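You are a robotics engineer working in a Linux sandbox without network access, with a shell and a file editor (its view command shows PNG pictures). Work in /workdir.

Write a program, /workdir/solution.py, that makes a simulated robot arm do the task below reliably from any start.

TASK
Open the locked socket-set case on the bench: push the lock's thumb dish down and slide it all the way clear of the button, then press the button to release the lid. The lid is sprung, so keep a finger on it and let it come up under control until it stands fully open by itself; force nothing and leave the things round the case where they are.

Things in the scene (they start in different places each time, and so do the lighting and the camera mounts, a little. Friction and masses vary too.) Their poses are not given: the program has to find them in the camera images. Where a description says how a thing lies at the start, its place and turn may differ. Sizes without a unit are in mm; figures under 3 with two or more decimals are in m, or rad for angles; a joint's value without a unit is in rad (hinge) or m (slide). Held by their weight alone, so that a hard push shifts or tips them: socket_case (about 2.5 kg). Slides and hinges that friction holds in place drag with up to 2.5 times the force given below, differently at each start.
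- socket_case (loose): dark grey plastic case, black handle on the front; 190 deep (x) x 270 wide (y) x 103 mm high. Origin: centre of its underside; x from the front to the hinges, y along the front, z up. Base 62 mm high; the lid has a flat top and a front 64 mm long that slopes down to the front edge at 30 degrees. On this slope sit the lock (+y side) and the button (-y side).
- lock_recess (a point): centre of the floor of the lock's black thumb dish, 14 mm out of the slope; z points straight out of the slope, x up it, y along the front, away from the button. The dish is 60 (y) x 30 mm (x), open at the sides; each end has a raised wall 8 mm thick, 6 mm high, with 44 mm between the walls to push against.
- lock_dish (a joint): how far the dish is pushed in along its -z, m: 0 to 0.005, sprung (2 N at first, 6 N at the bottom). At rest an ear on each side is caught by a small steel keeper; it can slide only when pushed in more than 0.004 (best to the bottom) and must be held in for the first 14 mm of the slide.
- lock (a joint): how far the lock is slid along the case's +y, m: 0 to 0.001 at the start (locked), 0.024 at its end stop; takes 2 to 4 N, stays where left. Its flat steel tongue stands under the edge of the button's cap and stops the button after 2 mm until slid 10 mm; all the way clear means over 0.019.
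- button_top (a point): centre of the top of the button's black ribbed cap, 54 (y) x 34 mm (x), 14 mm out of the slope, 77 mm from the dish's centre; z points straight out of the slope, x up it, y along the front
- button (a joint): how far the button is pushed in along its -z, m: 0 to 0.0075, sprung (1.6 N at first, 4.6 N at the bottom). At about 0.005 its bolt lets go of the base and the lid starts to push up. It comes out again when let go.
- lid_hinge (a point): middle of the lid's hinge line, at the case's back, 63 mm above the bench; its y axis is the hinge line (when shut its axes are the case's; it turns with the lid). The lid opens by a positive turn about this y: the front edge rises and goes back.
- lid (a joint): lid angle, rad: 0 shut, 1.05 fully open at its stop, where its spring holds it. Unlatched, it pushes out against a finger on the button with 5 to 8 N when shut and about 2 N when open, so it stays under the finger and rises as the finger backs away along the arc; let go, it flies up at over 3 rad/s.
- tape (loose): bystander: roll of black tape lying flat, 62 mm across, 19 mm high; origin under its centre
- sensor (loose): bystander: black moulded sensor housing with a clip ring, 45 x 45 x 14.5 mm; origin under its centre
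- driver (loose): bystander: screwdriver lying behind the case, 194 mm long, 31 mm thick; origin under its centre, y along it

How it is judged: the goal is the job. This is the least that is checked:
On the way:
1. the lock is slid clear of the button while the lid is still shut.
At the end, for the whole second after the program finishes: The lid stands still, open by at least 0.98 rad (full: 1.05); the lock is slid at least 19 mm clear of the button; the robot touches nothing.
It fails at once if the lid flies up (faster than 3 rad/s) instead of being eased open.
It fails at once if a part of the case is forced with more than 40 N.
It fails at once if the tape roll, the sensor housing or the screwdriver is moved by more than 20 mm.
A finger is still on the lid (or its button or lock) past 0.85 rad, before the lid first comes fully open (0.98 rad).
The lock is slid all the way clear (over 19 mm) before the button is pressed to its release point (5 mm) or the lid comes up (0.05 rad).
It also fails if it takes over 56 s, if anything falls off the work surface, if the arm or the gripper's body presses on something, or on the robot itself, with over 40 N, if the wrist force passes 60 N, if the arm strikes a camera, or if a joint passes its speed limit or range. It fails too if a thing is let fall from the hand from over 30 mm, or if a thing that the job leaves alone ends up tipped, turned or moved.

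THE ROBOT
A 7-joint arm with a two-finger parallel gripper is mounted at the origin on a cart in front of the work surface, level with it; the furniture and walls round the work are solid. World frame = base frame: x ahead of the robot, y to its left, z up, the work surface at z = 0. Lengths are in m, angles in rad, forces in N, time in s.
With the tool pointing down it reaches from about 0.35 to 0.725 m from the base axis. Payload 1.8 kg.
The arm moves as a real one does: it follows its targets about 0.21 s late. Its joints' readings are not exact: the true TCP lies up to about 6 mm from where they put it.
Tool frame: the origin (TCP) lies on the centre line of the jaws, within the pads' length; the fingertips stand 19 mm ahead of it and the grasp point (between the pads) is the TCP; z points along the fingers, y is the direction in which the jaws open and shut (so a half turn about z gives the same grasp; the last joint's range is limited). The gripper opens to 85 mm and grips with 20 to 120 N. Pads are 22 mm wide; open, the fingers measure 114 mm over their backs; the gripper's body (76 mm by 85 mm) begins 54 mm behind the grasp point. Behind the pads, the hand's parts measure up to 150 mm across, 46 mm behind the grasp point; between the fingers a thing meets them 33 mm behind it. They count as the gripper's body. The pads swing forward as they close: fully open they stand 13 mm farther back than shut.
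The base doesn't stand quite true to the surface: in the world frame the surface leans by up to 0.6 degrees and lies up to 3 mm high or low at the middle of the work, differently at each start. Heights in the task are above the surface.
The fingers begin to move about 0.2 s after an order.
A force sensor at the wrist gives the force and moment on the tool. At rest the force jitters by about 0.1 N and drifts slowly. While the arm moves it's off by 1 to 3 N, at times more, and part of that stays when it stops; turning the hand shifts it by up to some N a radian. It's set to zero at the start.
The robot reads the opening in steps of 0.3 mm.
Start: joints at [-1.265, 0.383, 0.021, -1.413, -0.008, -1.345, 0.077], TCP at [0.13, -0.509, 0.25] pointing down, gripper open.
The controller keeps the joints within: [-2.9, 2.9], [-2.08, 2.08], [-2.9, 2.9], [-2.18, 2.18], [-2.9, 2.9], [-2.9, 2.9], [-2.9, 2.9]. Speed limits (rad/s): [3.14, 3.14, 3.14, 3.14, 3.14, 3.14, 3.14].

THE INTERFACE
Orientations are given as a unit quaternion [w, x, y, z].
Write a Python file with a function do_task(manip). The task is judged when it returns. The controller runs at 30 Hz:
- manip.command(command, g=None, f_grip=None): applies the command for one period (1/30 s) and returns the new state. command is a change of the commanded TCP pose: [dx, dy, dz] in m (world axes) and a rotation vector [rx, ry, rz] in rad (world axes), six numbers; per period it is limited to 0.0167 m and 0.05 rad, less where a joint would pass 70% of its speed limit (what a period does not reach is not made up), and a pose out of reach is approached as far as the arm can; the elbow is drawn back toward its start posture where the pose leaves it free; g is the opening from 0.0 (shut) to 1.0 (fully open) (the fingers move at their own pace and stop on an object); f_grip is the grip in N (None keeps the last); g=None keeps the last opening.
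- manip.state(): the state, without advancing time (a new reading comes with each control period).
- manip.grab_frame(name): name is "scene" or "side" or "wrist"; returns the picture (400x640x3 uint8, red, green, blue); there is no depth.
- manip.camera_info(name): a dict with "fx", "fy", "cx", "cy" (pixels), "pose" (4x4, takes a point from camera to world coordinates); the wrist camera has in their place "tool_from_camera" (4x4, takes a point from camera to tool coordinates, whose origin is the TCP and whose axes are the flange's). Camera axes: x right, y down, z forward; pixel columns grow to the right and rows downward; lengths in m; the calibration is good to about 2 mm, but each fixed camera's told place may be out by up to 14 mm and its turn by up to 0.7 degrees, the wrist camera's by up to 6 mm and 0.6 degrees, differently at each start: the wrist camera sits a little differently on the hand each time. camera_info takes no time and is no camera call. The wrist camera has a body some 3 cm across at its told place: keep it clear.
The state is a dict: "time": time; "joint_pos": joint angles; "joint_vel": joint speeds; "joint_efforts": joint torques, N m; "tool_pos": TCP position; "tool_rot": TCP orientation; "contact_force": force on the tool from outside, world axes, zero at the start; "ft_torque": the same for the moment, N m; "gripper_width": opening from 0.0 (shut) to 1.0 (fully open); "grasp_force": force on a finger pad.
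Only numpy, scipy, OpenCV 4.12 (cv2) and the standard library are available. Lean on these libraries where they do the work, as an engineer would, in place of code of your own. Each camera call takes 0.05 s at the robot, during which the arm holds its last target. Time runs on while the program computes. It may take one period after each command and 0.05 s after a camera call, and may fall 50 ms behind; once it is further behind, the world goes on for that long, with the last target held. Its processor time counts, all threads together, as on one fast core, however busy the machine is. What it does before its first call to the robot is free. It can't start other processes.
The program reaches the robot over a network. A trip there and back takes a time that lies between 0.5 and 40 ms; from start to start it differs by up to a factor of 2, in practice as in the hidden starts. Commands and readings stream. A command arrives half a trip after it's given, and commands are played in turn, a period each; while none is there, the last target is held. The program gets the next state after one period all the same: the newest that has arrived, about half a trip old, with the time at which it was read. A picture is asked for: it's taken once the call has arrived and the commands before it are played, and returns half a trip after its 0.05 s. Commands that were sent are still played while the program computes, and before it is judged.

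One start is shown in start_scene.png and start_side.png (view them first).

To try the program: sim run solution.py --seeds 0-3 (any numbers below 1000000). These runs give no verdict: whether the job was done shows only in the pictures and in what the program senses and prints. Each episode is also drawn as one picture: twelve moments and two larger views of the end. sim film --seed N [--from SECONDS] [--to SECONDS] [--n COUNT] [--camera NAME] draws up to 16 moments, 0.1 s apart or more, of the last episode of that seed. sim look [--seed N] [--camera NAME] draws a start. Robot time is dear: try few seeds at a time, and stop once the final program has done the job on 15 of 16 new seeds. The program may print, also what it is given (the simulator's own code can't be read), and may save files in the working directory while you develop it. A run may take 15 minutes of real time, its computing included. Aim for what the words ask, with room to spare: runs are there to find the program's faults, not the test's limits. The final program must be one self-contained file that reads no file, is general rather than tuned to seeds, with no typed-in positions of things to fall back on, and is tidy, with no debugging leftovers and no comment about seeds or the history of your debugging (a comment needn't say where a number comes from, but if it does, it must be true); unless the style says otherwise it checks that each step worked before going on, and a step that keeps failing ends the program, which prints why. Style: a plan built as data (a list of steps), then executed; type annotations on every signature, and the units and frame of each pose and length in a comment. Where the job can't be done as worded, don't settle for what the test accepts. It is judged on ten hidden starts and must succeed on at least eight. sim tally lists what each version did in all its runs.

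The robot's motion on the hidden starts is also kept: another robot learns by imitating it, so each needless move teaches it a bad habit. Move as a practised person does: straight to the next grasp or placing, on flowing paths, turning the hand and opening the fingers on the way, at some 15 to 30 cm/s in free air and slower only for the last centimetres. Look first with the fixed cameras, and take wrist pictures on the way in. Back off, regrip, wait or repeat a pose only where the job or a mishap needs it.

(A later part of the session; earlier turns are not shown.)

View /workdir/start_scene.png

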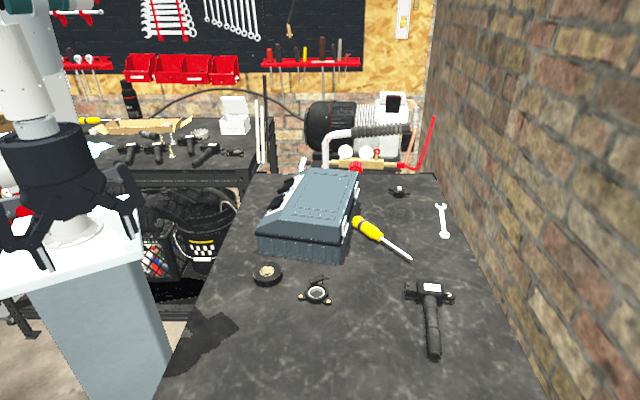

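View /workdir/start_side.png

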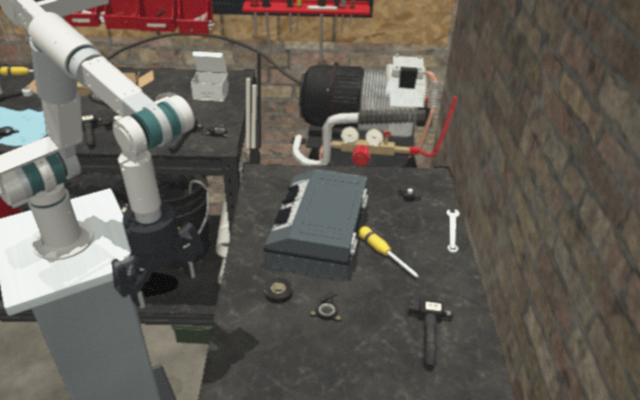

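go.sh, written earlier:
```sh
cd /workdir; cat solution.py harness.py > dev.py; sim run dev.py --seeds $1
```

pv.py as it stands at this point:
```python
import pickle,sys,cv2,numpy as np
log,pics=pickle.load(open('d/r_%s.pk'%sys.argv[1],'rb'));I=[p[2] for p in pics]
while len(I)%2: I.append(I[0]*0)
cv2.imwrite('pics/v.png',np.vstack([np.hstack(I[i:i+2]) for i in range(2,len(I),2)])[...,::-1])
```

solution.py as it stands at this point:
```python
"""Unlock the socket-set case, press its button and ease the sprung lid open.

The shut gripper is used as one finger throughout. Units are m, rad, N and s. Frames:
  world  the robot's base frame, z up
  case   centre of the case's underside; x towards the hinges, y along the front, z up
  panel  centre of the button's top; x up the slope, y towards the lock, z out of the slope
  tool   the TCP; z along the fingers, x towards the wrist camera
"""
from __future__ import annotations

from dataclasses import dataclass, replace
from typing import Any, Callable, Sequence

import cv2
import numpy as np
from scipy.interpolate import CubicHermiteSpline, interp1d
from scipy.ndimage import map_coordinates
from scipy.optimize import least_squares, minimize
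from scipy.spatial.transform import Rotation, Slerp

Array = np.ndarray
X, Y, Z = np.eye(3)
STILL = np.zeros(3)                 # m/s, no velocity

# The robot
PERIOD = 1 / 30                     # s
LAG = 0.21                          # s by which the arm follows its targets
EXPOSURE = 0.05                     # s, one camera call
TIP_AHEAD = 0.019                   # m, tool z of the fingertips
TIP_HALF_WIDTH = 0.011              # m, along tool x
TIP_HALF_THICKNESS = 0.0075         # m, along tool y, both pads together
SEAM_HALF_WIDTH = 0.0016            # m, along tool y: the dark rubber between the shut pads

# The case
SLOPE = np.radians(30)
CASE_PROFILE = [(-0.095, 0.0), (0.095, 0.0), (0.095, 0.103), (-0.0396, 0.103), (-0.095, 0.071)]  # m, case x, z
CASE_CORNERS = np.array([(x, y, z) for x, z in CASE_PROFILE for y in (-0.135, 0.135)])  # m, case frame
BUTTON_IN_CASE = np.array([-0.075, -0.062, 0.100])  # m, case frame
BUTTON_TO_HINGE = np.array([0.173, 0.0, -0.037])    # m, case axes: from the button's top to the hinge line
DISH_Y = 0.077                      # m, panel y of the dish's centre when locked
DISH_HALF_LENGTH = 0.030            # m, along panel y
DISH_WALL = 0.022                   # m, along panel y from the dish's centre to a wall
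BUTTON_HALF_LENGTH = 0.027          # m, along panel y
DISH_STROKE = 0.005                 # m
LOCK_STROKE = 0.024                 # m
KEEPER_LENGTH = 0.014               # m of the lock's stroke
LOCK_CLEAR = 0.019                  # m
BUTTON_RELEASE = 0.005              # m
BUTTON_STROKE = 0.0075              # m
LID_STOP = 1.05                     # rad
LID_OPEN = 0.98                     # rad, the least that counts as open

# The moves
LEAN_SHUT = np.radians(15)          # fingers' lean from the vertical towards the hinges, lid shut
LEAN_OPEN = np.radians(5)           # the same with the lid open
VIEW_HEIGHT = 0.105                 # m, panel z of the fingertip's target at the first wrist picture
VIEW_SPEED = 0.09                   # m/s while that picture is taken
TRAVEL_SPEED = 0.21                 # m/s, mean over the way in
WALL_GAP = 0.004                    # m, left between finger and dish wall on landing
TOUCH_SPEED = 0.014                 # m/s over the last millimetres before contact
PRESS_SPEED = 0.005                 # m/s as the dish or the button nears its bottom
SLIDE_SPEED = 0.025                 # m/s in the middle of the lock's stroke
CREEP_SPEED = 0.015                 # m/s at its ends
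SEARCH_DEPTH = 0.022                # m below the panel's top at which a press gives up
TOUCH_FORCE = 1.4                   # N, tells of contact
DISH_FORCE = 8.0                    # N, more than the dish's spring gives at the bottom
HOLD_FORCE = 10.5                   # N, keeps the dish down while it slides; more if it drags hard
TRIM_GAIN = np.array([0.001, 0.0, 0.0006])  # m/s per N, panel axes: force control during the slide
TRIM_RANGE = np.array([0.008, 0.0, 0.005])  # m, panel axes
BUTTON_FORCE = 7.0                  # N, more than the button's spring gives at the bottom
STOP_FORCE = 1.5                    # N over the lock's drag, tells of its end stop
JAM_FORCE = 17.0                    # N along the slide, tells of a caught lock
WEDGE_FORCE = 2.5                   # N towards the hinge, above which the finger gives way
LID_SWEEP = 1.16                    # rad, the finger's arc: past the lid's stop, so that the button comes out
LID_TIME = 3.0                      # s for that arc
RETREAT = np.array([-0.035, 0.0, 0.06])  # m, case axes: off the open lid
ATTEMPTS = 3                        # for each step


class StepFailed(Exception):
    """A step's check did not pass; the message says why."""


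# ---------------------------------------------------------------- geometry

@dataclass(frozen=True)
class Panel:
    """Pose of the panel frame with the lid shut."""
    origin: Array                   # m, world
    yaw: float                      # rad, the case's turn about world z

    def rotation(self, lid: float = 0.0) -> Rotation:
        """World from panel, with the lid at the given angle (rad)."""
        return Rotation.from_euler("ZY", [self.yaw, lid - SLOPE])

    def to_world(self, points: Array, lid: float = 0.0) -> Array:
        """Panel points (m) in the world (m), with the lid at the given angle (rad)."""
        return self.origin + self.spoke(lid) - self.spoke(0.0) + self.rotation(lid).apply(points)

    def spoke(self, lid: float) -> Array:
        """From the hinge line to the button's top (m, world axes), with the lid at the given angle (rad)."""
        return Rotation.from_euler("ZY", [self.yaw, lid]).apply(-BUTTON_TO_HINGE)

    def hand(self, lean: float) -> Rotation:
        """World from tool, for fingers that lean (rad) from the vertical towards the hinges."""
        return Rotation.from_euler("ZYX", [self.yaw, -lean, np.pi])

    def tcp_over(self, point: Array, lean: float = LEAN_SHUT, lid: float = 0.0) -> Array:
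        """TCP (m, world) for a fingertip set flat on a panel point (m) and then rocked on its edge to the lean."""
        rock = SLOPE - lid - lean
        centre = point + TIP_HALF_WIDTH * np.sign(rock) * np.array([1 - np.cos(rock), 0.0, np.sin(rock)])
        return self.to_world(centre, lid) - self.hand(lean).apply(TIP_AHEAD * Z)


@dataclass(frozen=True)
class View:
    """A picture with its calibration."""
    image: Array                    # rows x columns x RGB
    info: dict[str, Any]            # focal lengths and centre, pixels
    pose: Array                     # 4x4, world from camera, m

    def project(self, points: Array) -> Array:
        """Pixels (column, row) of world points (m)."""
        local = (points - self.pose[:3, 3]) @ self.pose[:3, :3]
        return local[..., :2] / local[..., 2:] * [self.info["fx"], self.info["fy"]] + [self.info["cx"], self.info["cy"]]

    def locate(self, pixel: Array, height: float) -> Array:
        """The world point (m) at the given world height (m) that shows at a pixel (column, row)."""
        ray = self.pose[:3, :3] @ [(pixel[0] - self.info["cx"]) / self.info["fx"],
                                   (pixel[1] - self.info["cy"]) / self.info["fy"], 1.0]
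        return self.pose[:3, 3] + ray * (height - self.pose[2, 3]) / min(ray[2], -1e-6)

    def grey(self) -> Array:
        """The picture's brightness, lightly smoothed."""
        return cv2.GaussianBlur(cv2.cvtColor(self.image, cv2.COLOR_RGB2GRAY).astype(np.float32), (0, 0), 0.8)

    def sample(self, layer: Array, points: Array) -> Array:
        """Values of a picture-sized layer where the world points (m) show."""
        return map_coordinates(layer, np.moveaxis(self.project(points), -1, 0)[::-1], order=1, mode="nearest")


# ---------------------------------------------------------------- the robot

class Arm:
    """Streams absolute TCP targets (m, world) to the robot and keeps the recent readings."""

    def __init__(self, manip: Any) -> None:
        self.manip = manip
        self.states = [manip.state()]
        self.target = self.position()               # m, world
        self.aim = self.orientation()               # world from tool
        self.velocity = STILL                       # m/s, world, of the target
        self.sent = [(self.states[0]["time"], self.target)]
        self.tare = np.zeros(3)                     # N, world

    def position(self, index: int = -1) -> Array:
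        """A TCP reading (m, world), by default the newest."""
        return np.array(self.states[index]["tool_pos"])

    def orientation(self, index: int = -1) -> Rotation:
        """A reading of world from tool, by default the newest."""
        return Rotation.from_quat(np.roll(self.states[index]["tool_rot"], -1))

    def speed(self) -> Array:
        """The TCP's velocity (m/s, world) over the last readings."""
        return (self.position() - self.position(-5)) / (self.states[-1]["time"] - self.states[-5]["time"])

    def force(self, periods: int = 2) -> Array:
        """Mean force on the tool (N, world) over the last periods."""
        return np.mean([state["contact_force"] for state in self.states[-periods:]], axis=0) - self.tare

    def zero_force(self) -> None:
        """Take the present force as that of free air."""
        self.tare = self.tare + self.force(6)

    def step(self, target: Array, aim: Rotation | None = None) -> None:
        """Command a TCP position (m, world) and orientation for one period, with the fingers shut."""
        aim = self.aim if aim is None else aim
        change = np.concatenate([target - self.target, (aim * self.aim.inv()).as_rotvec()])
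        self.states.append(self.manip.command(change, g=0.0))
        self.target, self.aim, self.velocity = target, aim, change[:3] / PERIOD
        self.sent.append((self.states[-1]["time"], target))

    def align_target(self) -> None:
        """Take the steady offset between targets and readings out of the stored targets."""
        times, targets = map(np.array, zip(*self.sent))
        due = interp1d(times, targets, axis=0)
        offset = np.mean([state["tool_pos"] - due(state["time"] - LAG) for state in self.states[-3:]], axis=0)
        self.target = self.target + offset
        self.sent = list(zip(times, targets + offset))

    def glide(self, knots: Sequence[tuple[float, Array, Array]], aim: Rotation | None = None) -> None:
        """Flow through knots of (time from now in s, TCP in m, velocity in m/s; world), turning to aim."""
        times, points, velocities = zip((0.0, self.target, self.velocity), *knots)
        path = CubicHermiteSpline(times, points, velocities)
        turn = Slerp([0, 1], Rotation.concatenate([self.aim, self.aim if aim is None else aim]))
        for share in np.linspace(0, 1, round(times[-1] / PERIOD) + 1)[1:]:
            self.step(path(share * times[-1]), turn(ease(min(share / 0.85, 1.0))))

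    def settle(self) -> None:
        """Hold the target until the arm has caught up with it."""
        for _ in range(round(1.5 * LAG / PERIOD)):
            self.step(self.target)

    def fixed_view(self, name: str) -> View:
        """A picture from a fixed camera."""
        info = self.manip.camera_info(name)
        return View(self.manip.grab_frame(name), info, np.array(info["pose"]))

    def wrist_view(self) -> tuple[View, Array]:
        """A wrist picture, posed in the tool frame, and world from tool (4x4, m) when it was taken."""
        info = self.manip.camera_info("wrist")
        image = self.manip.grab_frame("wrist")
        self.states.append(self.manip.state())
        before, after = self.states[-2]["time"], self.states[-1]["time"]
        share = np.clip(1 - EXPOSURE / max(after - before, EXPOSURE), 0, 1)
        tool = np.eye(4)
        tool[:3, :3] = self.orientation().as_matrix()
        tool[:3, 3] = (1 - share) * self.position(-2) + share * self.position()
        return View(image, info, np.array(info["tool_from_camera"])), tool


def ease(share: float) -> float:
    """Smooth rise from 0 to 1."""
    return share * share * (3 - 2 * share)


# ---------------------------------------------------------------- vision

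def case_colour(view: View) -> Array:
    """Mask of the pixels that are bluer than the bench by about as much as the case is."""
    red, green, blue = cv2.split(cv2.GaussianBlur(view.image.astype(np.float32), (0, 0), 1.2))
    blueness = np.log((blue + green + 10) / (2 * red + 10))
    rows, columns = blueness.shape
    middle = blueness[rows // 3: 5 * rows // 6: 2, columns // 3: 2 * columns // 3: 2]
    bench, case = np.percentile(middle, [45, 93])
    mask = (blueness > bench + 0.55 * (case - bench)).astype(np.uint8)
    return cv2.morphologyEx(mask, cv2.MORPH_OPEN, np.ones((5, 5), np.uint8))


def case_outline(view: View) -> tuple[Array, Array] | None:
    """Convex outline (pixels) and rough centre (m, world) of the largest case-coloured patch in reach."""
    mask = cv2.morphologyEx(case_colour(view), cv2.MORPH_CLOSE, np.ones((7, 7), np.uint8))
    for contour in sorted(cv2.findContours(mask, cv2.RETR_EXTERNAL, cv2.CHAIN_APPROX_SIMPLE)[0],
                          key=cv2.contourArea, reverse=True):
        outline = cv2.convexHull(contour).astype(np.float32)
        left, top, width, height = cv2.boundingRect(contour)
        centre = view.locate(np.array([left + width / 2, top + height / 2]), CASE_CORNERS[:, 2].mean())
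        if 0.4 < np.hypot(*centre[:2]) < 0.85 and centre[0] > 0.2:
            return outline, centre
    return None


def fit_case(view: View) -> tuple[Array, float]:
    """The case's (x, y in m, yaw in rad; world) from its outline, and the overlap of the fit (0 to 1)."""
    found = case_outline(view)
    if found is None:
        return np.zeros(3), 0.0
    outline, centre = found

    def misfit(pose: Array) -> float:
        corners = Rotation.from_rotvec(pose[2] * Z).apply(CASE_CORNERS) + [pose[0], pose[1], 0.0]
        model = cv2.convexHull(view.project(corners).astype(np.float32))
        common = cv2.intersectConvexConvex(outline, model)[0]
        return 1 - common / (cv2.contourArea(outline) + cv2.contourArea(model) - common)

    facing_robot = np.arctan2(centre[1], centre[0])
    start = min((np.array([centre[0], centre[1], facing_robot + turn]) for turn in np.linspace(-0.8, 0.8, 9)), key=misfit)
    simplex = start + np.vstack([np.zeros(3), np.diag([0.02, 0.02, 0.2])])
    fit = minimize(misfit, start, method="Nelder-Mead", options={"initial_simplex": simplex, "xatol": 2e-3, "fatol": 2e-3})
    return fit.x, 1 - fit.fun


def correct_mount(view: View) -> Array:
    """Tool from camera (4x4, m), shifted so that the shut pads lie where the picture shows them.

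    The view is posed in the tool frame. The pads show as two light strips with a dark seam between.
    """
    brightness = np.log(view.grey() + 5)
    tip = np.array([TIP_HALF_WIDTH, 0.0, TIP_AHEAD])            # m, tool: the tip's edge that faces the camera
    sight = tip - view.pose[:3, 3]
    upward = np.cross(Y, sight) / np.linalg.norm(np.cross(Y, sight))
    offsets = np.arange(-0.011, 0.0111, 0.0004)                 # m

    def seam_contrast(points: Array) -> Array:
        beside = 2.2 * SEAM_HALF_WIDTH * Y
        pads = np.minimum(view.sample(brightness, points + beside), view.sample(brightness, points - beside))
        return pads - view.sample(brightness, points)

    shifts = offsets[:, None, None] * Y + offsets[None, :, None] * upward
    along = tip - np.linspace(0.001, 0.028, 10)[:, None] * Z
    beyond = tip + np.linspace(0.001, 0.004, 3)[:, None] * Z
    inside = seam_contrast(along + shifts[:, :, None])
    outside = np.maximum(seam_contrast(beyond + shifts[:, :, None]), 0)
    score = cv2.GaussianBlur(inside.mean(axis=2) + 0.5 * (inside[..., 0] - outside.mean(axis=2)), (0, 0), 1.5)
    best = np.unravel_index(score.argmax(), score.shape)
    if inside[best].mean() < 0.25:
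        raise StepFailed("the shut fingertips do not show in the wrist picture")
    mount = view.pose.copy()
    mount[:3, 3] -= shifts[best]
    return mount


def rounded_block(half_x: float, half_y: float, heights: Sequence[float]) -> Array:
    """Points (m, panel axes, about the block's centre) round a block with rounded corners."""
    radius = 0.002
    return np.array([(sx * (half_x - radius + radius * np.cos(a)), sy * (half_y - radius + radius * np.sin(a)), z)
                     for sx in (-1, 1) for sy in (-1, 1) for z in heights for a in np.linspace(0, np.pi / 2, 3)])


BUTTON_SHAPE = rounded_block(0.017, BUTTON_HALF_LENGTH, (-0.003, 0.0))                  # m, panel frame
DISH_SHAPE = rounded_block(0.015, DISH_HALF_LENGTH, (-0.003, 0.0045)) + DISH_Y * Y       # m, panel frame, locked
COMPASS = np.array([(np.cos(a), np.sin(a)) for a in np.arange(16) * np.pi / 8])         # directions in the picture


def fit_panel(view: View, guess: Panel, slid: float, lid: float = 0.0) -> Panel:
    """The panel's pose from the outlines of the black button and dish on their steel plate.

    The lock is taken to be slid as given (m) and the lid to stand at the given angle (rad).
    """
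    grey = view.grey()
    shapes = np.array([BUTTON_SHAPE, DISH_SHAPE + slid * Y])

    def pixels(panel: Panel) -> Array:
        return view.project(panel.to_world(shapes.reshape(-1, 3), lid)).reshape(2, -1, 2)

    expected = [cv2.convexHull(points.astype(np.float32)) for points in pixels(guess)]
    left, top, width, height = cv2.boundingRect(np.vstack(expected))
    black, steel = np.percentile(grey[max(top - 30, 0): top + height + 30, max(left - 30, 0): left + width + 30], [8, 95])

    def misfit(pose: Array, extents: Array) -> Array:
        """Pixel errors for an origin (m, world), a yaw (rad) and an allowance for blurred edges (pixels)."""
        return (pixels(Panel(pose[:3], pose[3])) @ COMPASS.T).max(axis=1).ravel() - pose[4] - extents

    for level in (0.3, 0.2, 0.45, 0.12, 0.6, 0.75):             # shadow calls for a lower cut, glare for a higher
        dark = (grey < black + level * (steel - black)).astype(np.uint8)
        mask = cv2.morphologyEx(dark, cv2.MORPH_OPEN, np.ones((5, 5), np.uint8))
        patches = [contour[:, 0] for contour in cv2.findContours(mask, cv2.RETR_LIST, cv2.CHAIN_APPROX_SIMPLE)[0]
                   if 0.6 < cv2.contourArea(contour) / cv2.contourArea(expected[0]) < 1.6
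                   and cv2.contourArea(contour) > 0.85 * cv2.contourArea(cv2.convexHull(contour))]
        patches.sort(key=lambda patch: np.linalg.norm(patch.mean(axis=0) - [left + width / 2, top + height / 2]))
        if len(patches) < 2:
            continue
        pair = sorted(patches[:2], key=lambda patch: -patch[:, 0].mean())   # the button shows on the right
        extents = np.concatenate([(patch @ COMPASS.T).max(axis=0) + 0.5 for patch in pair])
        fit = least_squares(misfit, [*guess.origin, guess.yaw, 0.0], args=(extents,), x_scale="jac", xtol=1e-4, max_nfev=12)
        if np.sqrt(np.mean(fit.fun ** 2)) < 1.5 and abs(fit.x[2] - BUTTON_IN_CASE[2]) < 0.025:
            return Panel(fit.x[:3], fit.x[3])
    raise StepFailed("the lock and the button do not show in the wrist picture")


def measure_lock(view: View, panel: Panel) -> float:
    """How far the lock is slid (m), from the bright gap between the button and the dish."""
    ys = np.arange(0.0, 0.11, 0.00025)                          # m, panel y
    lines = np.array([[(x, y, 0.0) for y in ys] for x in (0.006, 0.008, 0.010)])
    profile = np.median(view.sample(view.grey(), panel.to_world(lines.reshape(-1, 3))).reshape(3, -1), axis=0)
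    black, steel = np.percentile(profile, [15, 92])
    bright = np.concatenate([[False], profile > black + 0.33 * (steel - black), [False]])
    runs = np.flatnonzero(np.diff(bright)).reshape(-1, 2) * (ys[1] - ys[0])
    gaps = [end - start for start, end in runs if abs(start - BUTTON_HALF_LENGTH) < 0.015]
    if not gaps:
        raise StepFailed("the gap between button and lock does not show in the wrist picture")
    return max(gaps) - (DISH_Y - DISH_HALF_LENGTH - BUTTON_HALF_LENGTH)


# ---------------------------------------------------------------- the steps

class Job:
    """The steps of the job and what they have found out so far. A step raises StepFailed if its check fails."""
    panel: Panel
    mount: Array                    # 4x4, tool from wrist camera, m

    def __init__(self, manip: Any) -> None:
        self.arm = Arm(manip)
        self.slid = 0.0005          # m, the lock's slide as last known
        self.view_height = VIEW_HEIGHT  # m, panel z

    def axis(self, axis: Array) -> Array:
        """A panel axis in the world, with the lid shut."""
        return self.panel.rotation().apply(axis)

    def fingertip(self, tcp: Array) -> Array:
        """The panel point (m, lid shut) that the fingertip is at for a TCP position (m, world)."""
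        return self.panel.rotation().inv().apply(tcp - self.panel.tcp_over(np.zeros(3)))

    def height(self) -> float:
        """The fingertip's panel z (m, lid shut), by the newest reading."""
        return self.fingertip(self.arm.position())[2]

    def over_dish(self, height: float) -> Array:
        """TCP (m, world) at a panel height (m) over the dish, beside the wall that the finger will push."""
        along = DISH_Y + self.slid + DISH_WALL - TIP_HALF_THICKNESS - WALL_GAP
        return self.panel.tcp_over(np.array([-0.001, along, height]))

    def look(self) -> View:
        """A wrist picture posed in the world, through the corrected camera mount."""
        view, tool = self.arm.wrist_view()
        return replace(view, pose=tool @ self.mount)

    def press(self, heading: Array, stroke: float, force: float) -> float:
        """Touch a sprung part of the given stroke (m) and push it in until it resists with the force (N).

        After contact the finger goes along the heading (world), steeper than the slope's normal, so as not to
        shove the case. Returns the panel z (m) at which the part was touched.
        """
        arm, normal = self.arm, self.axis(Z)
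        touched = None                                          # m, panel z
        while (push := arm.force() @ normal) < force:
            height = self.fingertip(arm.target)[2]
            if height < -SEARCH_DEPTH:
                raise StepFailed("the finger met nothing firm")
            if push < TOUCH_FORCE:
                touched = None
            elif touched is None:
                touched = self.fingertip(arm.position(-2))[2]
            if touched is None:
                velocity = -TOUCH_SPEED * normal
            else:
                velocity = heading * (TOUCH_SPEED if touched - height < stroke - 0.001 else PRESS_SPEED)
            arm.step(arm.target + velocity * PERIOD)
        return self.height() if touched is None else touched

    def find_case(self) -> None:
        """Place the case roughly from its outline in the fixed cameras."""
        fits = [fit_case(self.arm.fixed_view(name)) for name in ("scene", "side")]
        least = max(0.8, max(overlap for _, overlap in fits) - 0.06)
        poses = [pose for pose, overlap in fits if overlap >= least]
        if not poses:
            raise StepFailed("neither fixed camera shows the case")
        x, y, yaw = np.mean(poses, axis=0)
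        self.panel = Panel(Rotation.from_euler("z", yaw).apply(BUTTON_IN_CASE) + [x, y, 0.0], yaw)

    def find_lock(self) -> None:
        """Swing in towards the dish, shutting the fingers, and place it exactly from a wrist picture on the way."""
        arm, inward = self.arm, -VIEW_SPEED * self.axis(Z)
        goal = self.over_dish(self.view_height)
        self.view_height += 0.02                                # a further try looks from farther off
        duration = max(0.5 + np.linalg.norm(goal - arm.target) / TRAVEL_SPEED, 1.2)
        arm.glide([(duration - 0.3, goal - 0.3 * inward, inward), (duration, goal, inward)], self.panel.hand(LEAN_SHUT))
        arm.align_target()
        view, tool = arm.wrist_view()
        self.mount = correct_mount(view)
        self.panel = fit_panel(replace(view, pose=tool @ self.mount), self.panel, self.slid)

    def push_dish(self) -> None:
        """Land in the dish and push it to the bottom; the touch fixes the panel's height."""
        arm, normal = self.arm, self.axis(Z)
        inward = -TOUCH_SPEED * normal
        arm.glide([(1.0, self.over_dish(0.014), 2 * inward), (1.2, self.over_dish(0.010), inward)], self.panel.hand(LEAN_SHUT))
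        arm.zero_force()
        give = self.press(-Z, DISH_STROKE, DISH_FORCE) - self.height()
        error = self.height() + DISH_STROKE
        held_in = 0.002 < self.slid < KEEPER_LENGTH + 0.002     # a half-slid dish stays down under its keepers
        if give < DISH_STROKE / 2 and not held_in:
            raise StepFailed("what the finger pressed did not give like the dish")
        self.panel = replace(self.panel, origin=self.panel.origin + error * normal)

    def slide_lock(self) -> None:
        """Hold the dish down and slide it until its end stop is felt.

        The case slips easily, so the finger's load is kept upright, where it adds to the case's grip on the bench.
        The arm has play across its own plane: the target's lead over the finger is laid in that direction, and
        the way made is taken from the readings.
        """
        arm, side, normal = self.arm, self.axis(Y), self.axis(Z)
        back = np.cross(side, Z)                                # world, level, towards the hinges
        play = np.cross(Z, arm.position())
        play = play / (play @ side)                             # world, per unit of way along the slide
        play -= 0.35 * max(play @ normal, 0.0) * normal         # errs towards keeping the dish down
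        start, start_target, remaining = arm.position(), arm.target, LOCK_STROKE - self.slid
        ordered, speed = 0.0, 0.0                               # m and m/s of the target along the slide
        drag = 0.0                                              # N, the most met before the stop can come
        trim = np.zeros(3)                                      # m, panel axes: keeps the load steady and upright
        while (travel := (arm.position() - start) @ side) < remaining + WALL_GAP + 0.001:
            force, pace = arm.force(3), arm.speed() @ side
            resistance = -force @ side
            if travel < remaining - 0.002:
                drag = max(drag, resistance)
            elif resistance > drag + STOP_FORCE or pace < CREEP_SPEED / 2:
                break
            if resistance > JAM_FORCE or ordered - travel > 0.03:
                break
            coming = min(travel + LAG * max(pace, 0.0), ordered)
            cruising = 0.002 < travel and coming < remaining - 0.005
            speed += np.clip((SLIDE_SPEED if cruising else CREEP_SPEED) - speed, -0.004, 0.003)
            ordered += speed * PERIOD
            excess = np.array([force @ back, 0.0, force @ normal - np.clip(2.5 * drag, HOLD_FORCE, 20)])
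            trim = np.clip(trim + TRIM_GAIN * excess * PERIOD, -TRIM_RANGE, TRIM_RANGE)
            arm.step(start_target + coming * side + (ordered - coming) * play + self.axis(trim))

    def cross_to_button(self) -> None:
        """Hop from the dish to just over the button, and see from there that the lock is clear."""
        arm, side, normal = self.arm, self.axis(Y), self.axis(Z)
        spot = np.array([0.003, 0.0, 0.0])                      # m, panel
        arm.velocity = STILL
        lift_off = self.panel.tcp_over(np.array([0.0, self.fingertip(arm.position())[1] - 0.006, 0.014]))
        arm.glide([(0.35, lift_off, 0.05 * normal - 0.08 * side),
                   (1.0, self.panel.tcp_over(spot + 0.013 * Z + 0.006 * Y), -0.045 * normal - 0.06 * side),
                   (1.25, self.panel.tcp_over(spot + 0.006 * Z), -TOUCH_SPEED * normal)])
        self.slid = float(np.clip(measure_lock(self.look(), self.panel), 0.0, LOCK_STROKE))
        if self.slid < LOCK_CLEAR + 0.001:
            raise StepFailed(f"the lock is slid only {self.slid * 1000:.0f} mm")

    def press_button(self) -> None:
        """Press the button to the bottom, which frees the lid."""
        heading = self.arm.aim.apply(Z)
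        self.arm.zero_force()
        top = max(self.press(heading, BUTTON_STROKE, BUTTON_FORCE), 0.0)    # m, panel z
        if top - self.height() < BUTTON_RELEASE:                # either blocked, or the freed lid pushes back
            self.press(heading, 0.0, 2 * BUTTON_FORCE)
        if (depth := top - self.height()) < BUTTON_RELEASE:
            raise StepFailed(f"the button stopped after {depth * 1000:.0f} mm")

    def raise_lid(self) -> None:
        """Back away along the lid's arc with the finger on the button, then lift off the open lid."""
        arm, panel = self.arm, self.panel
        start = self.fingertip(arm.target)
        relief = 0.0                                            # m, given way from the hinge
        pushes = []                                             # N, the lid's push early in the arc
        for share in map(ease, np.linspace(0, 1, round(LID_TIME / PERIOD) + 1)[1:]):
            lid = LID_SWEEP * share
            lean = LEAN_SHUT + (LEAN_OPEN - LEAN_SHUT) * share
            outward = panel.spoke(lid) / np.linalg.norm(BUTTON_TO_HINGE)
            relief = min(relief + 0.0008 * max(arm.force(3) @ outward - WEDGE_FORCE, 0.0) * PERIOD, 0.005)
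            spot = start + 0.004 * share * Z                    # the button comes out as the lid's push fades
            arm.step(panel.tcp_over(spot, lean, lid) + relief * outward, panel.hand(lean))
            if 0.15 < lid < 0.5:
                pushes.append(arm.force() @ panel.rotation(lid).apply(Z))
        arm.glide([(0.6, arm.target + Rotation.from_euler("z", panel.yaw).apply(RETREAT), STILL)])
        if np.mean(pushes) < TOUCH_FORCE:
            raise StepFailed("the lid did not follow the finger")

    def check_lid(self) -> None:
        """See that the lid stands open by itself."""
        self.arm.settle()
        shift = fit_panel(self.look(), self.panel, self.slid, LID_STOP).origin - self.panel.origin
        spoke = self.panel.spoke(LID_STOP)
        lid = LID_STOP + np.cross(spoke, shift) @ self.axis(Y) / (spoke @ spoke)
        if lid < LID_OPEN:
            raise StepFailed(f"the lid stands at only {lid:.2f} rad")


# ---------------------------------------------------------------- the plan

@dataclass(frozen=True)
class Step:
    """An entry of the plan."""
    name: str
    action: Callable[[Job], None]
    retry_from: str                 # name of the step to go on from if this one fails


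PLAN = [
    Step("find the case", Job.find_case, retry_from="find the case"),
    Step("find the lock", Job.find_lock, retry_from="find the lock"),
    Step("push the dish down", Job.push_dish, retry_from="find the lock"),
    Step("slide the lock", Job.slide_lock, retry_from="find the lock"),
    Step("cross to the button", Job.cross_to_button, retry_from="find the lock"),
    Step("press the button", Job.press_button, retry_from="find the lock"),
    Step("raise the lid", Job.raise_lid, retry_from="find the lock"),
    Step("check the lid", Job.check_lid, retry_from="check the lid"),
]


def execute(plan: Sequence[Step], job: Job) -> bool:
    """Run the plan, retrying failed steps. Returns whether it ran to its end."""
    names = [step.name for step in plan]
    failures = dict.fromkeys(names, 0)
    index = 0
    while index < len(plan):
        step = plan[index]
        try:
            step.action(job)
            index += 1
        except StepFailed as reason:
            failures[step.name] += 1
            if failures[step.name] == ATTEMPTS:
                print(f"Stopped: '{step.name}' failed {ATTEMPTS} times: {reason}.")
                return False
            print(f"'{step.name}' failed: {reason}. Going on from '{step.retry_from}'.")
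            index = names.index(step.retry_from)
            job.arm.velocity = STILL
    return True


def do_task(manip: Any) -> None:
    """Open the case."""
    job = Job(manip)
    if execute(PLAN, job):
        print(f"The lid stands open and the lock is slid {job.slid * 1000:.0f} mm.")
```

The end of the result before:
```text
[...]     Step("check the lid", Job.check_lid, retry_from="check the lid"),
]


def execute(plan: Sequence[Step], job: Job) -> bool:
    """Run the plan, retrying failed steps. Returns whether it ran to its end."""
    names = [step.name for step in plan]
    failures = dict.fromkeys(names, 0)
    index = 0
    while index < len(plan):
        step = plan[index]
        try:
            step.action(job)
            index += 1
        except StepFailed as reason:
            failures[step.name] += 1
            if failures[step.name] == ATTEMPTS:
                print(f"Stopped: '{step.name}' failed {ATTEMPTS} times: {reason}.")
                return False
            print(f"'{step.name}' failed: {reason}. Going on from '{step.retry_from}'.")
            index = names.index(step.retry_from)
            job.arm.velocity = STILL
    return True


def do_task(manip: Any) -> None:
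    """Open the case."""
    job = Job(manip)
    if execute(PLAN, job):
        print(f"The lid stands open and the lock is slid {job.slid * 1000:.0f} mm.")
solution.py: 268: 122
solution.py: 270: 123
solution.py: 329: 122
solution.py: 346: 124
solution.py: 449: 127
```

```bash
cd /workdir; python3 - <<'E'
s=open('solution.py').read()
def rep(a,b):
    global s
    assert s.count(a)==1,a
    s=s.replace(a,b)
rep("np.clip(2.5 * drag, HOLD_FORCE, 20)","HOLD_FORCE");rep("; more if it drags hard","")
rep('''    start = min((np.array([centre[0], centre[1], facing_robot + turn]) for turn in np.linspace(-0.8, 0.8, 9)), key=misfit)
''','''    start = min((np.append(centre[:2], facing_robot + turn) for turn in np.linspace(-0.8, 0.8, 9)), key=misfit)
''')
rep('''method="Nelder-Mead", options''','''method="Nelder-Mead",
                   options''')
rep('''    black, steel = np.percentile(grey[max(top - 30, 0): top + height + 30, max(left - 30, 0): left + width + 30], [8, 95])
''','''    around = grey[max(top - 30, 0): top + height + 30, max(left - 30, 0): left + width + 30]
    black, steel = np.percentile(around, [8, 95])
''')
rep('''args=(extents,), x_scale''','''args=(extents,),
                            x_scale''')
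rep('''(1.2, self.over_dish(0.010), inward)], self.panel''','''(1.2, self.over_dish(0.010), inward)],
                  self.panel''')
rep('"""A panel axis in the world, with the lid shut."""','"""A vector given in panel axes, in world axes, with the lid shut."""')
rep("def axis(self, axis: Array)","def axis(self, vector: Array)");rep("self.panel.rotation().apply(axis)","self.panel.rotation().apply(vector)")
rep('''until its end stop is felt.

        The case slips easily, so the finger's load is kept upright, where it adds to the case's grip on the bench.
''','''until its end stop is felt; the next step checks the result by sight.

        The case slips easily, so the finger's load is steered towards the vertical, where it holds the case down.
''')
rep("# m, panel axes: keeps the load steady and upright","# m, panel axes: the force control's correction")
rep('''    def misfit(pose: Array) -> float:
''','''    def misfit(pose: Array) -> float:
        """Share by which the outlines differ, for a pose (x, y in m, yaw in rad; world)."""
''')
rep('''    def seam_contrast(points: Array) -> Array:
''','''    def seam_contrast(points: Array) -> Array:
        """How much darker the points (m, tool) are than both their sides."""
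''')
rep('''    def pixels(panel: Panel) -> Array:
''','''    def pixels(panel: Panel) -> Array:
        """Where the button's and the dish's points would show."""
''')
rep('''centre[0] > 0.2:''','''centre[0] > 0.2:    # m, world: within reach, ahead of the robot''')
open('solution.py','w').write(s)
E
cat > ba.py <<'E'
# before/after overlays from the films of the last episodes
import sys,re,subprocess,cv2,numpy as np
T=[]
for seed,t in re.findall(r'seed (\d+): ran \(([\d.]+) s',open('out.txt').read()):
    o=subprocess.run(f'sim film --seed {seed} --from 0 --to {t} --n 2 --camera side',shell=True,capture_output=True,text=True).stdout
    I=cv2.imread(o.split()[-1],0);w=I.shape[1]//4 if I.shape[1]>3*I.shape[0] else I.shape[1]//2;h=I.shape[0]
    A,B=[I[int(.15*h):int(.9*h),k*w+int(.28*w):k*w+int(.8*w)].astype(float) for k in(0,1)]
    x=cv2.resize(np.clip(np.dstack([A,A,B])*90/np.median(A),0,255).astype(np.uint8),(430,465),interpolation=cv2.INTER_CUBIC);cv2.putText(x,seed,(5,25),0,.8,(0,255,255),2);T.append(x)
print(I.shape)
while len(T)%4: T.append(T[0]*0)
cv2.imwrite('pics/v.png',np.vstack([np.hstack(T[i:i+4]) for i in range(0,len(T),4)]))
E
sim run solution.py --seeds 100-103 | tee out.txt; python3 ba.py
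```

View /workdir/pics/v.png

```text
seed 100: ran (15.44 s)
  peaks (forces smoothed over 0.04 s; joint_speed as a share of its limit): {'wrist_N': 13.72, 'joint_speed': 0.17}
  printed:
    The lid stands open and the lock is slid 23 mm.
seed 101: ran (16.15 s)
  peaks (forces smoothed over 0.04 s; joint_speed as a share of its limit): {'wrist_N': 12.26, 'joint_speed': 0.24}
  printed:
    The lid stands open and the lock is slid 23 mm.
seed 102: ran (15.5 s)
  peaks (forces smoothed over 0.04 s; joint_speed as a share of its limit): {'wrist_N': 14.06, 'joint_speed': 0.19}
  printed:
    The lid stands open and the lock is slid 22 mm.
seed 103: ran (15.49 s)
  peaks (forces smoothed over 0.04 s; joint_speed as a share of its limit): {'wrist_N': 12.67, 'joint_speed': 0.17}
  printed:
    The lid stands open and the lock is slid 22 mm.
seed 100 drawn, picture: /workdir/pics/film_16_100.png
seed 101 drawn, picture: /workdir/pics/film_16_101.png
seed 102 drawn, picture: /workdir/pics/film_16_102.png
seed 103 drawn, picture: /workdir/pics/film_16_103.png
4 run
(450, 1200)
```

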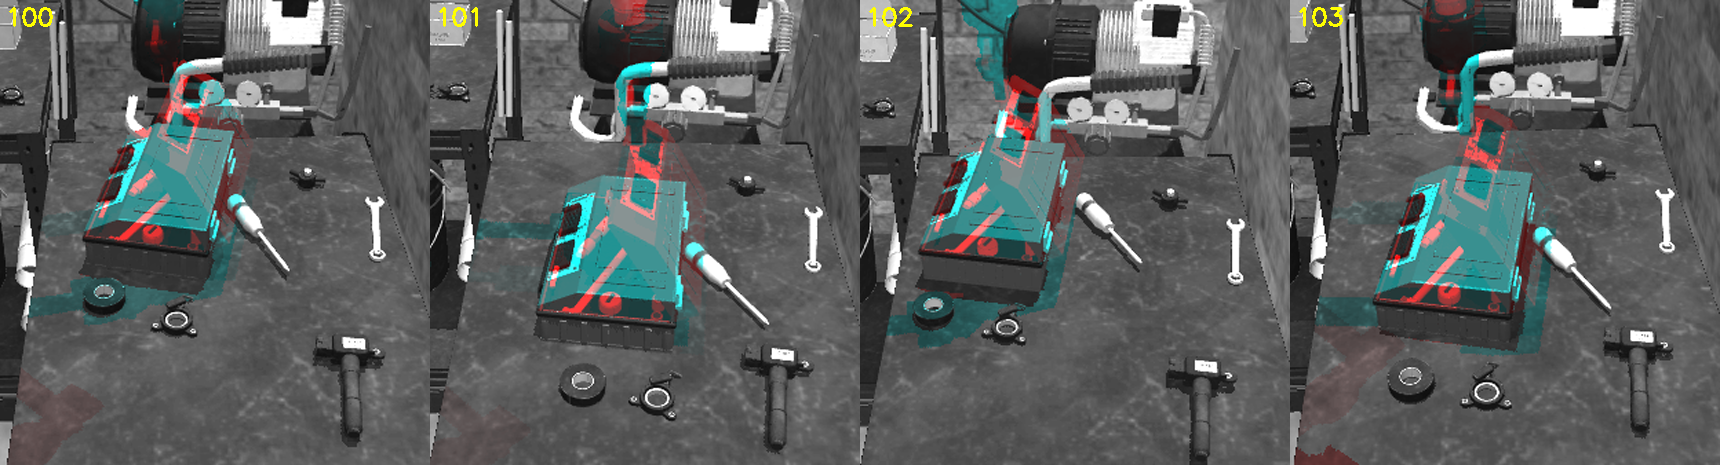

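```bash
cd /workdir; sim run solution.py --seeds 104-109 | tee out.txt | grep -v drawn; python3 ba.py
```

View /workdir/pics/v.png

```text
seed 104: ran (16.21 s)
  peaks (forces smoothed over 0.04 s; joint_speed as a share of its limit): {'wrist_N': 14.97, 'joint_speed': 0.21}
  printed:
    The lid stands open and the lock is slid 23 mm.
seed 105: ran (15.27 s)
  peaks (forces smoothed over 0.04 s; joint_speed as a share of its limit): {'wrist_N': 13.6, 'joint_speed': 0.2}
  printed:
    The lid stands open and the lock is slid 23 mm.
seed 106: ran (16.76 s)
  peaks (forces smoothed over 0.04 s; joint_speed as a share of its limit): {'wrist_N': 13.17, 'joint_speed': 0.18}
  printed:
    'check the lid' failed: the lock and the button do not show in the wrist picture. Going on from 'check the lid'.
    'check the lid' failed: the lock and the button do not show in the wrist picture. Going on from 'check the lid'.
    Stopped: 'check the lid' failed 3 times: the lock and the button do not show in the wrist picture.
seed 107: ran (15.97 s)
  peaks (forces smoothed over 0.04 s; joint_speed as a share of its limit): {'wrist_N': 12.63, 'joint_speed': 0.17}
  printed:
    The lid stands open and the lock is slid 23 mm.
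seed 108: ran (15.69 s)
  peaks (forces smoothed over 0.04 s; joint_speed as a share of its limit): {'wrist_N': 14.56, 'joint_speed': 0.2}
  printed:
    The lid stands open and the lock is slid 22 mm.
seed 109: ran (16.12 s)
  peaks (forces smoothed over 0.04 s; joint_speed as a share of its limit): {'wrist_N': 12.65, 'joint_speed': 0.16}
  printed:
    The lid stands open and the lock is slid 23 mm.
6 run
(450, 1200)
```

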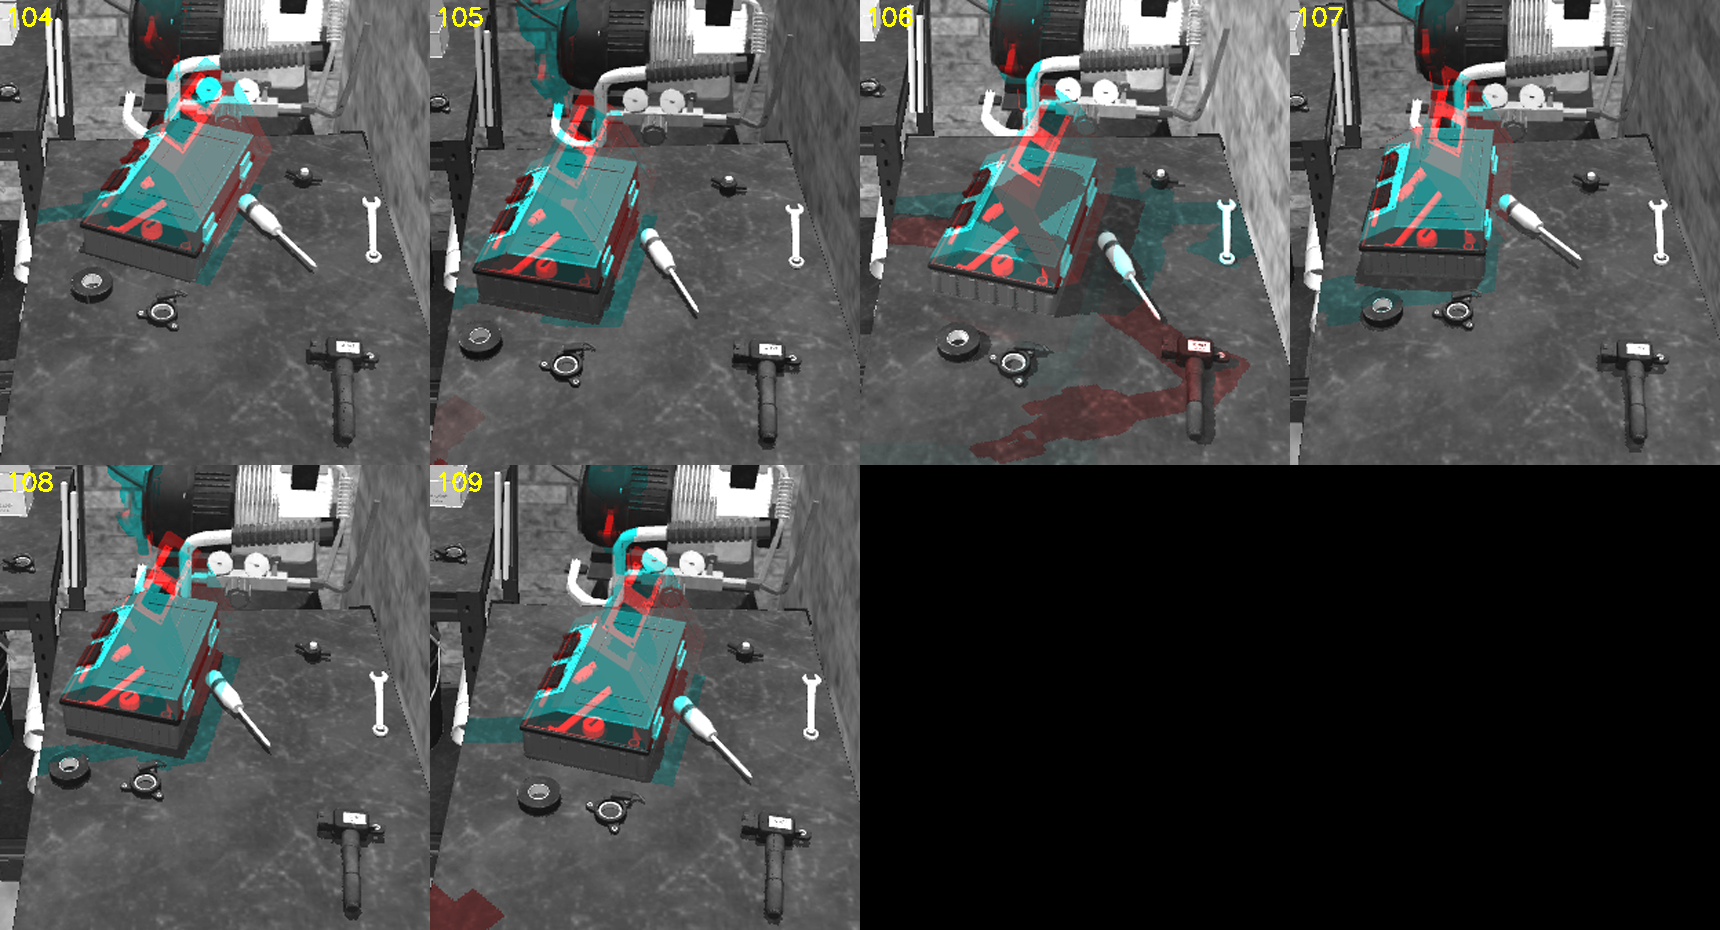

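```bash
cd /workdir; bash go.sh 106 | tee out.txt; python3 pv.py $(grep -o 'rec .*' out.txt | cut -d' ' -f2)
```

View /workdir/pics/v.png

```text
seed 106: ran (16.88 s)
  peaks (forces smoothed over 0.04 s; joint_speed as a share of its limit): {'wrist_N': 13.17, 'joint_speed': 0.18}
  printed:
    'check the lid' failed: the lock and the button do not show in the wrist picture. Going on from 'check the lid'.
    'check the lid' failed: the lock and the button do not show in the wrist picture. Going on from 'check the lid'.
    Stopped: 'check the lid' failed 3 times: the lock and the button do not show in the wrist picture.
    rec 0.2315
seed 106 drawn, picture: /workdir/pics/film_23_106.png
1 run
```

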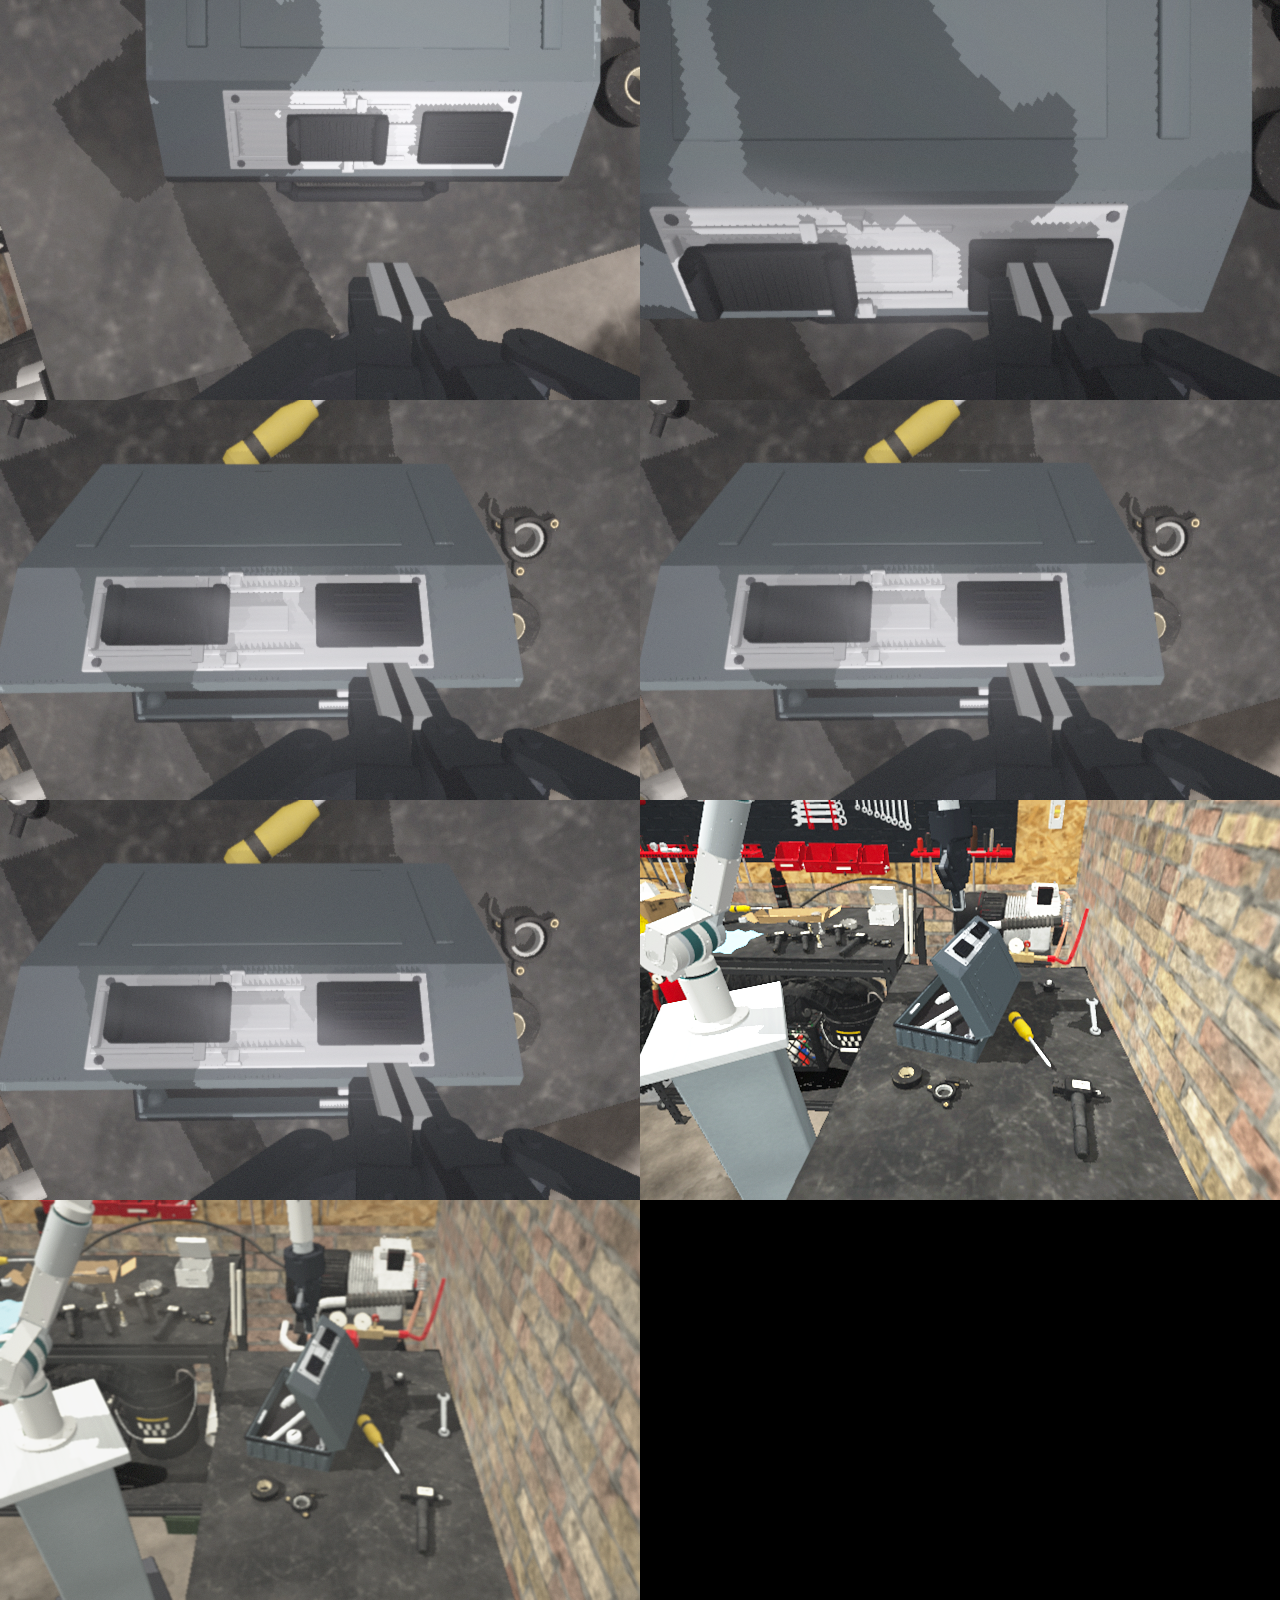

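```bash
cd /workdir; cp solution.py v1.py; cat > st2.py <<'E'
import sys,importlib;globals().update(vars(importlib.import_module(sys.argv[1])))
import pickle,glob,time
np.set_printoptions(precision=1,suppress=True,linewidth=160)
rng=np.random.default_rng(0)
def W(s):
    T=np.eye(4);T[:3,:3]=Rotation.from_quat(np.roll(s['tool_rot'],-1)).as_matrix();T[:3,3]=s['tool_pos'];return T
yy,xx=np.mgrid[:400,:640]
for f in sorted(glob.glob('d/r_*')):
    log,pics=pickle.load(open(f,'rb'));w=[p for p in pics if p[0]=='wrist'];pan=Panel(*log[-1][4]);O=[];Ms=[];bad=[0]*4;S=[];tm=0
    wl=[p for p in w if p[1]=='cross_to_button']
    M0=correct_mount(View(w[0][2],w[0][3],w[0][3]['tool_from_camera']));clean=[measure_lock(View(p[2],p[3],W(p[4])@M0),pan)*1e3 for p in wl]
    try: fit_panel(View(w[-1][2],w[-1][3],W(w[-1][4])@M0),pan,.023,1.05);ok='ok'
    except StepFailed: ok='FAIL'
    for i in range(30):
        a=(0 if i==0 or '2315' in f else .6)*np.exp(-((xx-rng.uniform(200,480))**2+(yy-rng.uniform(80,320))**2)/(2*rng.uniform(45,80)**2))[...,None]
        def aug(I): return np.clip(I*(1-a)+a*220+rng.normal(0,2,I.shape),0,255).astype(np.uint8)
        p=w[0];I=aug(p[2])
        try: Ms.append((correct_mount(View(I,p[3],p[3]['tool_from_camera']))-M0)[:3,3]*1e3)
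        except StepFailed: bad[0]+=1
        t=time.process_time()
        try: O.append(fit_panel(View(I,p[3],W(p[4])@M0),Panel(pan.origin+rng.uniform(-1,1,3)*[.02,.02,.008],pan.yaw+rng.uniform(-.05,.05)),.0005).origin*1e3)
        except StepFailed: bad[1]+=1
        tm=max(tm,time.process_time()-t)
        p=wl[-1]
        try: S.append(measure_lock(View(aug(p[2]),p[3],W(p[4])@M0),pan)*1e3)
        except StepFailed: bad[2]+=1
        p=w[-1]
        try: fit_panel(View(aug(p[2]),p[3],W(p[4])@M0),pan,.023,1.05)
        except StepFailed: bad[3]+=1
    print(f[4:],ok,bad,np.abs(Ms).max(0),np.abs(O-O[0]).max(0),np.array([min(S),max(S)]),np.array(clean),round(tm,2))
E
python3 - <<'E'
s=open('solution.py').read()
def rep(a,b):
    global s
    assert s.count(a)==1,a
    s=s.replace(a,b)
a=s.index('def measure_lock');b=s.index('# ---------------------------------------------------------------- the steps')
s=s[:a]+'''def measure_lock(view: View, panel: Panel) -> float:
    """How far the lock is slid (m), from the edges of the bright gap between the button and the dish."""
    ys = np.arange(0.012, 0.09, 0.00025)                        # m, panel y
    lines = np.array([[(x, y, 0.0) for y in ys] for x in (0.006, 0.008, 0.010)])
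    rows = view.sample(np.log(view.grey() + 5), panel.to_world(lines.reshape(-1, 3))).reshape(3, -1)
    rise = convolve1d(np.median(rows, axis=0), np.repeat([1 / 8, -1 / 8], 8), mode="nearest")
    near_button = ys < BUTTON_HALF_LENGTH + 0.011
    button_edge = np.where(near_button, rise, 0.0).argmax()
    dish_edge = np.where(near_button, 0.0, rise).argmin()
    if min(rise[button_edge], -rise[dish_edge]) < LEAST_CONTRAST:
        raise StepFailed("the gap between button and lock does not show in the wrist picture")
    return ys[dish_edge] - ys[button_edge] - (DISH_Y - DISH_HALF_LENGTH - BUTTON_HALF_LENGTH)


'''+s[b:]
rep("import map_coordinates","import convolve1d, map_coordinates")
rep("inside[best].mean() < 0.25","inside[best].mean() < LEAST_CONTRAST")
rep("ATTEMPTS = 3 ","LEAST_CONTRAST = 0.1                # log of the brightness ratio that counts as an edge\nATTEMPTS = 3 ")
a=s.index('def fit_panel')
s=s[:a]+'''def dark_masks(grey: Array, around: tuple[slice, slice]) -> Iterator[Array]:
    """Masks of what is black against the steel in a part of the picture, likeliest cut first.

    Shadow calls for a lower cut and glare for a higher; haze on the lens for taking off the local black level.
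    """
    for hazy in (False, True):
        layer = cv2.morphologyEx(grey, cv2.MORPH_TOPHAT, np.ones((101, 101), np.uint8)) if hazy else grey
        black, steel = np.percentile(layer[around], [8, 95])
        for level in (0.3, 0.2, 0.45, 0.12, 0.6, 0.75):
            dark = (layer < black + level * (steel - black)).astype(np.uint8)
            yield cv2.morphologyEx(dark, cv2.MORPH_OPEN, np.ones((5, 5), np.uint8))


'''+s[a:]
rep("Callable, Sequence","Callable, Iterator, Sequence")
rep('''    grey = view.grey()
    shapes''','''    shapes''')
rep('''    around = grey[max(top - 30, 0): top + height + 30, max(left - 30, 0): left + width + 30]
    black, steel = np.percentile(around, [8, 95])
''','''    around = np.s_[max(top - 30, 0): top + height + 30, max(left - 30, 0): left + width + 30]
''')
rep('''    for level in (0.3, 0.2, 0.45, 0.12, 0.6, 0.75):             # shadow calls for a lower cut, glare for a higher
        dark = (grey < black + level * (steel - black)).astype(np.uint8)
        mask = cv2.morphologyEx(dark, cv2.MORPH_OPEN, np.ones((5, 5), np.uint8))
''','''    for mask in dark_masks(view.grey(), around):
''')
open('solution.py','w').write(s)
E
python3 st2.py v1; echo; python3 st2.py solution
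```

```text
0.2074.pk ok [2, 13, 2, 12] [ 1.5 10.   0.6] [0.2 0.5 1.3] [22.5 40.7] [22.8] 0.08
0.2154.pk ok [0, 0, 0, 7] [0.4 0.4 0.2] [0.5 1.3 4.3] [23.3 35.2] [23.5] 0.05
0.2263.pk ok [0, 1, 4, 3] [0.4 0.  0.2] [0.5 0.9 3. ] [22.8 38.5] [22.8] 0.07
0.2291.pk ok [1, 0, 5, 3] [0.4 0.4 0.2] [0.9 2.5 7.1] [22.3 34.8] [22.3] 0.06
0.2315.pk FAIL [0, 0, 0, 30] [0. 0. 0.] [0.2 0.2 0.2] [23.8 23.8] [23.8] 0.02
0.2388.pk ok [0, 13, 3, 4] [3.3 1.6 1.4] [0.4 1.2 2.6] [24.5 45. ] [10.8 24.5 24.7] 0.07
0.2392.pk ok [0, 15, 7, 13] [0.  0.4 0. ] [0.5 1.1 3.8] [23.3 41. ] [23.3] 0.06

0.2074.pk ok [0, 1, 0, 2] [ 1.5 10.   0.6] [0.6 0.5 2.3] [-8.7 23. ] [23.] 0.21
0.2154.pk ok [0, 0, 0, 1] [0.4 0.4 0.2] [0.5 1.3 4.3] [23.5 23.8] [23.8] 0.05
0.2263.pk ok [0, 0, 0, 0] [0.4 0.  0.2] [0.7 0.9 3.6] [22.8 22.8] [22.8] 0.1
0.2291.pk ok [0, 0, 0, 1] [0.4 0.4 0.2] [0.9 2.5 7.1] [22.3 22.5] [22.5] 0.06
0.2315.pk FAIL [0, 0, 0, 30] [0. 0. 0.] [0.2 0.2 0.2] [24. 24.] [24.] 0.02
0.2388.pk ok [0, 2, 0, 0] [3.3 1.6 1.4] [0.6 1.2 2.7] [24.5 25. ] [11.  24.8 25. ] 0.13
0.2392.pk ok [0, 0, 0, 0] [0.  0.4 0. ] [0.5 1.1 3.8] [23.  23.3] [23.3] 0.11
```

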